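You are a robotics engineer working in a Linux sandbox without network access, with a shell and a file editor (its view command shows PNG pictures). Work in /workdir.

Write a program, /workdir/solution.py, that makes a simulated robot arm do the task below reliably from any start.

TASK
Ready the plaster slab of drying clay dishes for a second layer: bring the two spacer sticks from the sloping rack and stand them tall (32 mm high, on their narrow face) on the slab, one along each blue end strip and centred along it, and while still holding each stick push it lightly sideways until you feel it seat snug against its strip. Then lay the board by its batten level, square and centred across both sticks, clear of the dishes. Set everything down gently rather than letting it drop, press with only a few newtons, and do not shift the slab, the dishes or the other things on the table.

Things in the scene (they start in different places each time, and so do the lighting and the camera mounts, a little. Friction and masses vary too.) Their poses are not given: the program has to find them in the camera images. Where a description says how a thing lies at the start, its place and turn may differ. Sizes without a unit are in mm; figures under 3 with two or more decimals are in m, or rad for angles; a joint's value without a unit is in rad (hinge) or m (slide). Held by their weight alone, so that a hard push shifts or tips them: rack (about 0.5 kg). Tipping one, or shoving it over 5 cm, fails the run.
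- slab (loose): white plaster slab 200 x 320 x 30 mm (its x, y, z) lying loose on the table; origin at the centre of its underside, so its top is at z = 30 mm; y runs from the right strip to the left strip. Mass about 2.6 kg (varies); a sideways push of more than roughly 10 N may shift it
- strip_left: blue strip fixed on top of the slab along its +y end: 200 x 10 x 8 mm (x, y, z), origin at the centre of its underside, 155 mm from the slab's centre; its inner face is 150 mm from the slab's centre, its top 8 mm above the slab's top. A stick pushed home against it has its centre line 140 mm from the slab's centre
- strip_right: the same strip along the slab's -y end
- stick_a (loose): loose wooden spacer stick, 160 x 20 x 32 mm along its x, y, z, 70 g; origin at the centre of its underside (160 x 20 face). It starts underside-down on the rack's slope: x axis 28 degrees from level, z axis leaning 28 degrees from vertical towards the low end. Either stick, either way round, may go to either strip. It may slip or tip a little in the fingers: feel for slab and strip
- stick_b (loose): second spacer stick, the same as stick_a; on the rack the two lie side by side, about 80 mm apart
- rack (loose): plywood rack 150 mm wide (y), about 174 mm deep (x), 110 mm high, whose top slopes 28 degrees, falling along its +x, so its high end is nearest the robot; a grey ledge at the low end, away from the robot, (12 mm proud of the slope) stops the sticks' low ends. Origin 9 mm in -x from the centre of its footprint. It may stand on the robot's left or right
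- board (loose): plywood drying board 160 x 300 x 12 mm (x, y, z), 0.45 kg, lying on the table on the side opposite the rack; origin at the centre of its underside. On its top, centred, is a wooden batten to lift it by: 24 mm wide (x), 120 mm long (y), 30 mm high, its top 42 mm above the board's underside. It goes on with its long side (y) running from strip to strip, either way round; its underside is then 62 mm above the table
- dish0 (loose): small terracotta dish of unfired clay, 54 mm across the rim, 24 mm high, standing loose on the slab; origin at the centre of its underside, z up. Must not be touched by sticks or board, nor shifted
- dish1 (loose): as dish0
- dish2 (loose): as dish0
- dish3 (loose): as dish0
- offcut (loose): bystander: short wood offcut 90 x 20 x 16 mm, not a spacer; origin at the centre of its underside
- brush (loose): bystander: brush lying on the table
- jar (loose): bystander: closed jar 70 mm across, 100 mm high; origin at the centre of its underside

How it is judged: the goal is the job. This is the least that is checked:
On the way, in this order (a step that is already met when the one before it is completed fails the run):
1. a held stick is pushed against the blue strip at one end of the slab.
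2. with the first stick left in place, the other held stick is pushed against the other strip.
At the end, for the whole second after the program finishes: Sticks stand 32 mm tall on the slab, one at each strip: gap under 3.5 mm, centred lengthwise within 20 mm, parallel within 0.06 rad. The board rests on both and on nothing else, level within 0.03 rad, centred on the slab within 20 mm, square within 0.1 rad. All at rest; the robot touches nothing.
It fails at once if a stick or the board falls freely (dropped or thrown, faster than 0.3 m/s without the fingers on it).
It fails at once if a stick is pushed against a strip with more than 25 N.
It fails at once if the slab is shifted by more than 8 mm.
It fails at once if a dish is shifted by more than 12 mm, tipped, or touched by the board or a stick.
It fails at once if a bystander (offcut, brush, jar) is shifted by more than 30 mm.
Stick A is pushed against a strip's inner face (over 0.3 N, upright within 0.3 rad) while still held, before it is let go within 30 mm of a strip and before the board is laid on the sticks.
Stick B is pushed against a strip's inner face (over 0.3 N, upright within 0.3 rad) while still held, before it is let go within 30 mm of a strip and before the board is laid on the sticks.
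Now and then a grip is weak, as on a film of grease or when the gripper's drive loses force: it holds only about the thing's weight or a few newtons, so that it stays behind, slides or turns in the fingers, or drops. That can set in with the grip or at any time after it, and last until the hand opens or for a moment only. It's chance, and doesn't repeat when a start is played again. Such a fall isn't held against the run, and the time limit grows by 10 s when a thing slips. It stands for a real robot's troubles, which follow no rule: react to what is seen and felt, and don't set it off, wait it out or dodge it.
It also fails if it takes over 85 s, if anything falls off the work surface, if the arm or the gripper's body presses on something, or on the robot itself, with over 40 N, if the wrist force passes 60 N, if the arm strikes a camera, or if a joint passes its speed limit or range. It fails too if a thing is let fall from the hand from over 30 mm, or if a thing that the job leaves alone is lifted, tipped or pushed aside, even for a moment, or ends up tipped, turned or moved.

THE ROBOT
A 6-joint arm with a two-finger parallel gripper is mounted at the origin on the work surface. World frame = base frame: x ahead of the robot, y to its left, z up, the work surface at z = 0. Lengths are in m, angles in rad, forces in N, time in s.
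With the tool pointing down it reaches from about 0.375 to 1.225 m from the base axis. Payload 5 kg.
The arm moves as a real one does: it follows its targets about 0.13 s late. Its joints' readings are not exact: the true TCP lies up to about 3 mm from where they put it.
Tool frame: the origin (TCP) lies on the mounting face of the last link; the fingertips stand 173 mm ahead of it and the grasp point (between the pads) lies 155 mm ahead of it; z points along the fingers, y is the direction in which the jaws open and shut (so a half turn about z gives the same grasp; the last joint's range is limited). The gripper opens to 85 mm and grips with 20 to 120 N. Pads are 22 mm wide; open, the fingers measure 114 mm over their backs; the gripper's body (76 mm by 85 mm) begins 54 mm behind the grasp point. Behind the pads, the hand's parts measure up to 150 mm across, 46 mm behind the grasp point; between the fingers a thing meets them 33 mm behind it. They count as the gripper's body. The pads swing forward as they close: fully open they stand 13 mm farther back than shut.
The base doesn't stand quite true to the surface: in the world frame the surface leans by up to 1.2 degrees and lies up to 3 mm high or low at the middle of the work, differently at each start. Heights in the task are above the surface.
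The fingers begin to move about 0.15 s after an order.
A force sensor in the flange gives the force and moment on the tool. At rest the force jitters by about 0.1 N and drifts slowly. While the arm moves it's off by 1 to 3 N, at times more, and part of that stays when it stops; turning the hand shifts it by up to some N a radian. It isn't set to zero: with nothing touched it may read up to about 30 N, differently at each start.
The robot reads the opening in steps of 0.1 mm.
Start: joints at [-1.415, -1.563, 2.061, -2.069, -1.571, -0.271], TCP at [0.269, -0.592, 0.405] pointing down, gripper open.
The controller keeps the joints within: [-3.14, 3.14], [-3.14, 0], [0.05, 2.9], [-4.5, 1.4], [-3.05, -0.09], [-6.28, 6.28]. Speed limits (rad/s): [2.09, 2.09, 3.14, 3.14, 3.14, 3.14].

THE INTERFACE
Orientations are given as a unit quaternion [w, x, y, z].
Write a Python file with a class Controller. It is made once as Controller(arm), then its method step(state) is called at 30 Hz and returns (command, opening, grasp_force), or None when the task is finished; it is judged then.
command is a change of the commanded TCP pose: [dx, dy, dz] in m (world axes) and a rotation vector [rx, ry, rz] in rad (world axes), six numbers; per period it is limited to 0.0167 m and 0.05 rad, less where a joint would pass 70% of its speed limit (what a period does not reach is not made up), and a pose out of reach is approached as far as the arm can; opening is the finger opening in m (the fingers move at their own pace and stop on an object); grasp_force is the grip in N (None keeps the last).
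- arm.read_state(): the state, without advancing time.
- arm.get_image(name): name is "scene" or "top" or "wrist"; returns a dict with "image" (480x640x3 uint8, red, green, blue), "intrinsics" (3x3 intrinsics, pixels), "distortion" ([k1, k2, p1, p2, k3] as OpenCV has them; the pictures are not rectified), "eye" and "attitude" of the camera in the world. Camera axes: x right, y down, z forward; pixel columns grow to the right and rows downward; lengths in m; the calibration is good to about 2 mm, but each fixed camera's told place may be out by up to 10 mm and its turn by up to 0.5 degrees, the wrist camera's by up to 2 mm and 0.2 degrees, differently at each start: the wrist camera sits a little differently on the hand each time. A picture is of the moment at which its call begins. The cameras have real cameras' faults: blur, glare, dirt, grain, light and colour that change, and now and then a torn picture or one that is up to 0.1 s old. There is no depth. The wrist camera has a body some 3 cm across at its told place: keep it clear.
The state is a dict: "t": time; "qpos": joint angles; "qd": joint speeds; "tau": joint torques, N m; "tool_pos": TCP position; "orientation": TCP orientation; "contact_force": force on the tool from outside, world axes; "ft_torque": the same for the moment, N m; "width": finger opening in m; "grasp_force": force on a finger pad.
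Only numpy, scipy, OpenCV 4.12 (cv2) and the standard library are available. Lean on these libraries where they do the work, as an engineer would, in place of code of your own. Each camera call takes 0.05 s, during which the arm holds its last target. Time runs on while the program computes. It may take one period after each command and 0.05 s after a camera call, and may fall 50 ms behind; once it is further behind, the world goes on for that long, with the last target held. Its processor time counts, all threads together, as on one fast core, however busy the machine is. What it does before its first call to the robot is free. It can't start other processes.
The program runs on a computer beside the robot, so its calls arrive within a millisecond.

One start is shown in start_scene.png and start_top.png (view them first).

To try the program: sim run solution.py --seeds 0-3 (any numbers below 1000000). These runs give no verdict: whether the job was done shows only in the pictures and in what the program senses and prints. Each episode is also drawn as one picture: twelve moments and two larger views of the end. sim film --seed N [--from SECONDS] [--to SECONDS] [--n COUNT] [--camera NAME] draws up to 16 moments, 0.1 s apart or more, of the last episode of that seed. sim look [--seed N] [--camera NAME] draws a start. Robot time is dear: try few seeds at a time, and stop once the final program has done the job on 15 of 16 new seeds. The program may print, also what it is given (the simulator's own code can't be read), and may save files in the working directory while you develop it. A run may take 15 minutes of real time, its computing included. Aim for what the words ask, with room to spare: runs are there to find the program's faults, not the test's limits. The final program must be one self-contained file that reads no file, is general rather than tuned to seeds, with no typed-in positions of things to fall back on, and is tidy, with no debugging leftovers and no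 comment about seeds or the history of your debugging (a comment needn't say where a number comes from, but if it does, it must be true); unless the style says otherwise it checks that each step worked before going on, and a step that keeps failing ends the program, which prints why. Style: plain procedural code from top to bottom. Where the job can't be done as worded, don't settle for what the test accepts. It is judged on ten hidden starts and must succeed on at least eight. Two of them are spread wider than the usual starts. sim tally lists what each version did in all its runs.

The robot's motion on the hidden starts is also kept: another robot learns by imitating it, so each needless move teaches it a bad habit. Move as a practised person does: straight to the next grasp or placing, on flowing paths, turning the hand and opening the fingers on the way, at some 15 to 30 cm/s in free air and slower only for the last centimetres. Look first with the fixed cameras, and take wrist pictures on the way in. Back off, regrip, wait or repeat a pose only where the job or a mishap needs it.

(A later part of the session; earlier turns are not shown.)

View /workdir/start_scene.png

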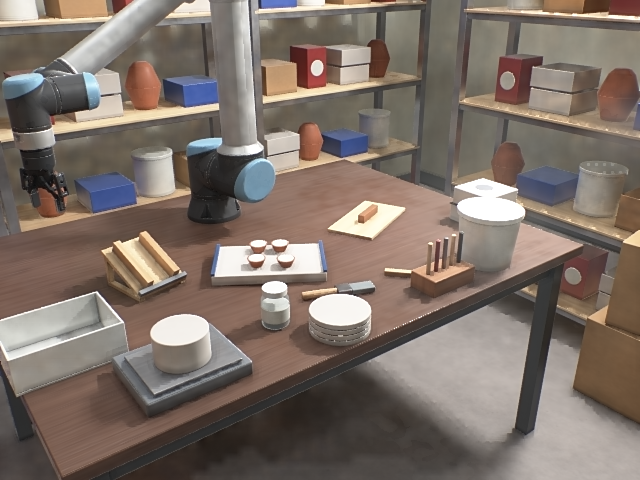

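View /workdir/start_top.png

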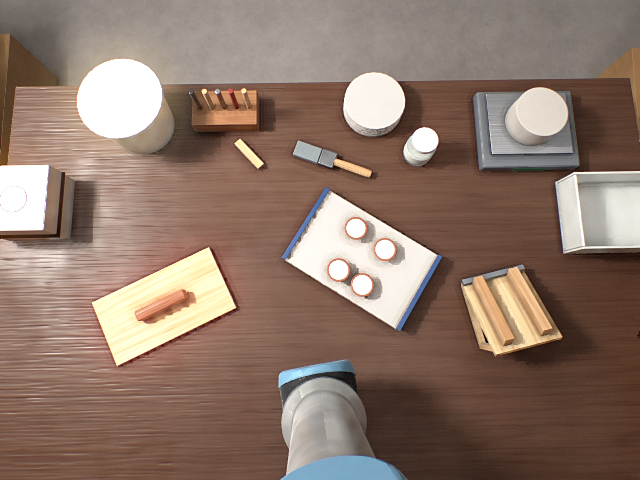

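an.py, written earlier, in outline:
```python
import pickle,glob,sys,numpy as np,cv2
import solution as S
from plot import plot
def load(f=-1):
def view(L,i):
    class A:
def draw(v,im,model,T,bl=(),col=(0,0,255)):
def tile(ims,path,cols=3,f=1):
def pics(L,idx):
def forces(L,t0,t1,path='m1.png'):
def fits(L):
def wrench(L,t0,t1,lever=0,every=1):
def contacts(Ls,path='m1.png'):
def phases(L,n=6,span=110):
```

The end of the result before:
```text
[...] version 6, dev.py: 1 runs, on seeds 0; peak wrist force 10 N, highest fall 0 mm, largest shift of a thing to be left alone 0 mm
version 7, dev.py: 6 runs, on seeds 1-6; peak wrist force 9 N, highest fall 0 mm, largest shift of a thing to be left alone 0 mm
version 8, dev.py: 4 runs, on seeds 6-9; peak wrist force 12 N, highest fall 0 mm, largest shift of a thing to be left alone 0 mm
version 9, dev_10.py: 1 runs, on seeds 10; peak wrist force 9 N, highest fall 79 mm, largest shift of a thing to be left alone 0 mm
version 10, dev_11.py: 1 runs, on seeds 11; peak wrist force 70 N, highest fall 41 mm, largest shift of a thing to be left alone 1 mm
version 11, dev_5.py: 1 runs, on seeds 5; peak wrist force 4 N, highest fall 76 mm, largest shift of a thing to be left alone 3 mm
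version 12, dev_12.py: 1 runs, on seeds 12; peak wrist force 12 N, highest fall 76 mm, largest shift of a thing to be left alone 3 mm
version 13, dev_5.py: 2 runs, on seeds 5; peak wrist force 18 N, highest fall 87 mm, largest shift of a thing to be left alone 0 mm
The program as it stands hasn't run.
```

```bash
cd /workdir && cat > t5.py <<'E'
from an import *
import glob
fs=sorted(glob.glob('logs/run_*'))
for f in fs[-12:]:
    L=load(f)
    if len(L['step'])<100: continue
    s0=L['step'][0][0]; T=S.quat_frame(s0['tool_pos'],s0['orientation']); H=[T]*8; E=[];V=[];tt=[]
    for s,c in L['step']:
        M=S.quat_frame(s['tool_pos'],s['orientation'])
        # distance to nearest of recent sent
        d=[S.difference(h,M) for h in H[-9:]]
        k=np.argmin([np.linalg.norm(x*(1,1,1,.2,.2,.2)) for x in d])
        E.append(d[k]); V.append(np.linalg.norm(S.difference(H[-8],H[-1])*(1,1,1,.2,.2,.2))); tt.append(s['t'])
        if c is not None: T=S.moved(T,c[0]); H.append(T)
    E=np.array(E);V=np.array(V); e=np.linalg.norm(E*(1,1,1,.2,.2,.2),axis=1)
    print(f[-12:],'T',round(tt[-1],1),'max e',(e.max()*1e3).round(1),'max e slow',(e[V<.003].max()*1e3).round(2),'max e-0.15V',((e-.15*V).max()*1e3).round(2), 'q3max',max(s['qpos'][2] for s,c in L['step']).round(2))
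L=load(-1)
for t,d,b,q,c in drift(L)[::6]:
    if 38<t<46: print(round(t,2),(d*1e3).round(1),round(b,2),np.round(q,2))
E
python3 t5.py
```

```text
489.1874.pkl T 37.1 max e 5.6 max e slow 0.44 max e-0.15V 0.26 q3max 2.53
490.0643.pkl T 7.5 max e 4.8 max e slow 0.24 max e-0.15V 0.24 q3max 2.32
036.2020.pkl T 34.9 max e 5.4 max e slow 0.43 max e-0.15V 0.34 q3max 2.49
036.3530.pkl T 35.7 max e 5.2 max e slow 0.46 max e-0.15V 0.43 q3max 2.52
036.4085.pkl T 39.1 max e 4.8 max e slow 0.57 max e-0.15V 0.39 q3max 2.36
036.5577.pkl T 38.1 max e 5.7 max e slow 0.42 max e-0.15V 0.32 q3max 2.57
363.3574.pkl T 41.8 max e 5.6 max e slow 0.4 max e-0.15V 1.38 q3max 2.34
412.1544.pkl T 23.6 max e 5.1 max e slow 0.24 max e-0.15V 0.15 q3max 2.41
490.5829.pkl T 30.1 max e 5.9 max e slow 0.2 max e-0.15V 0.19 q3max 2.69
528.8036.pkl T 23.8 max e 6.1 max e slow 0.3 max e-0.15V 0.88 q3max 2.65
648.7441.pkl T 40.2 max e 5.3 max e slow 0.46 max e-0.15V 0.34 q3max 2.54
705.9763.pkl T 61.9 max e 16.4 max e slow 15.09 max e-0.15V 15.07 q3max 2.9
38.02 [-0.   0.   0.3  0.1  0.1 -0. ] 0.01 [-1.6  -1.18  2.83 -3.71 -0.92 -0.86]
38.23 [-0.  -0.   0.3  0.1  0.1 -0. ] 0.01 [-1.6  -1.17  2.83 -3.71 -0.92 -0.86]
38.42 [-0.   0.   0.3  0.2  0.1 -0.1] 0.01 [-1.6  -1.17  2.83 -3.71 -0.92 -0.86]
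38.62 [-0.   0.   0.3  0.2  0.1 -0.1] 0.01 [-1.6  -1.17  2.83 -3.71 -0.92 -0.86]
38.83 [-0.   0.   0.3  0.1  0.  -0. ] 0.01 [-1.6  -1.16  2.83 -3.72 -0.92 -0.86]
39.02 [-0.  -0.   0.3  0.1  0.1 -0. ] 0.01 [-1.6  -1.16  2.83 -3.72 -0.92 -0.86]
39.23 [-0.   0.   0.3  0.2  0.1 -0.1] 0.01 [-1.6  -1.16  2.83 -3.72 -0.92 -0.86]
39.42 [-0.  -0.   0.3  0.1  0.  -0.1] 0.01 [-1.6  -1.15  2.83 -3.73 -0.92 -0.86]
39.62 [-0.  -0.   0.3  0.2  0.1 -0.1] 0.01 [-1.6  -1.15  2.83 -3.73 -0.92 -0.86]
39.83 [-0.   0.   0.3  0.1  0.1 -0.1] 0.01 [-1.6  -1.15  2.83 -3.73 -0.92 -0.86]
40.02 [-0.   0.   0.3  0.2  0.1 -0.1] 0.01 [-1.6  -1.14  2.83 -3.74 -0.92 -0.86]
40.23 [-0.   0.   0.3  0.2  0.  -0. ] 0.01 [-1.6  -1.14  2.83 -3.74 -0.92 -0.86]
40.42 [-0.   0.   0.3  0.2  0.1 -0.1] 0.01 [-1.6  -1.14  2.83 -3.74 -0.92 -0.86]
40.62 [-0.   0.   0.3  0.2  0.  -0. ] 0.01 [-1.6  -1.14  2.83 -3.75 -0.92 -0.86]
40.83 [-0.  -0.   0.3  0.2  0.1 -0.1] 0.01 [-1.6  -1.13  2.83 -3.75 -0.92 -0.86]
41.02 [-0.   0.   0.3  0.2  0.   0. ] 0.01 [-1.6  -1.13  2.83 -3.75 -0.92 -0.86]
41.23 [-0.  -0.   0.3  0.1  0.1 -0.1] 0.01 [-1.6  -1.13  2.83 -3.76 -0.92 -0.86]
41.42 [ 0.   0.   0.3  0.2  0.  -0. ] 0.01 [-1.6  -1.12  2.83 -3.76 -0.92 -0.86]
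41.62 [ 0.2 -0.1  0.3  0.8  1.3  0. ] 0.01 [-1.6  -1.12  2.83 -3.76 -0.92 -0.86]
41.83 [ 0.2 -0.2  0.4  0.9  1.5 -0. ] 0.02 [-1.61 -1.11  2.83 -3.77 -0.92 -0.86]
42.02 [ 0.1 -0.   0.2 -0.3 -0.   0.1] 0.0 [-1.61 -1.11  2.84 -3.78 -0.91 -0.87]
42.23 [ 0.5 -0.3 -0.6  0.   0.  -0. ] 0.0 [-1.61 -1.11  2.84 -3.78 -0.91 -0.87]
42.42 [ 6.9 -4.6 -8.2  0.3  0.   0. ] 0.15 [-1.62 -1.13  2.85 -3.75 -0.91 -0.88]
42.62 [ 13.1  -9.3 -15.3   1.2   0.3   0.2] 0.48 [-1.68 -1.26  2.88 -3.61 -0.88 -0.95]
42.83 [ 14.  -17.   -9.4   2.2   2.1   2.1] 0.54 [-1.75 -1.5   2.9  -3.34 -0.86 -1.04]
43.02 [  6.2 -13.5  -9.3 -11.3 -23.7   3.1] 0.45 [-1.79 -1.71  2.89 -3.07 -0.86 -1.1 ]
43.23 [-10.7  -2.7 -12.4 -41.5 -73.6   2.7] 0.33 [-1.72 -1.83  2.83 -2.89 -0.96 -1.05]
43.42 [-15.5  -0.  -10.8 -46.7 -85.3   2.2] 0.38 [-1.57 -1.84  2.72 -2.74 -1.15 -0.93]
43.62 [-16.5   0.6  -7.9 -47.2 -86.3   0.8] 0.3 [-1.42 -1.8   2.59 -2.58 -1.32 -0.82]
43.83 [-13.4  -1.2  -1.5 -39.2 -72.9  -0.1] 0.26 [-1.31 -1.74  2.46 -2.4  -1.46 -0.73]
44.02 [ -0.5  -9.2  13.1  -8.9 -22.9  -0.1] 0.12 [-1.25 -1.68  2.38 -2.29 -1.55 -0.67]
44.27 [  5.8 -12.9  17.9   7.4   2.8   0.9] 0.08 [-1.23 -1.63  2.38 -2.31 -1.57 -0.66]
44.52 [  5.7 -12.6  18.7   6.9   2.3   2.2] 0.1 [-1.23 -1.59  2.4  -2.38 -1.57 -0.66]
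44.73 [  5.7 -12.8  15.3   7.6   2.6   0.2] 0.1 [-1.23 -1.55  2.42 -2.43 -1.57 -0.65]
44.92 [  5.9 -13.    8.4   8.6   3.8  -0.1] 0.04 [-1.23 -1.52  2.43 -2.47 -1.57 -0.65]
45.12 [  5.9 -13.    6.7   8.4   3.7  -0.1] 0.02 [-1.23 -1.51  2.43 -2.49 -1.57 -0.65]
45.33 [  6.  -13.    6.6   8.4   3.8  -0. ] 0.02 [-1.23 -1.5   2.43 -2.5  -1.57 -0.65]
45.52 [  5.9 -13.1   6.6   8.3   3.7  -0.2] 0.02 [-1.23 -1.49  2.44 -2.51 -1.57 -0.65]
45.73 [  6.  -13.1   6.7   8.2   3.7  -0.1] 0.02 [-1.23 -1.48  2.44 -2.52 -1.57 -0.65]
45.92 [  5.1 -11.2   2.9   6.4   2.9  -0.1] 0.03 [-1.23 -1.48  2.41 -2.49 -1.57 -0.65]
```

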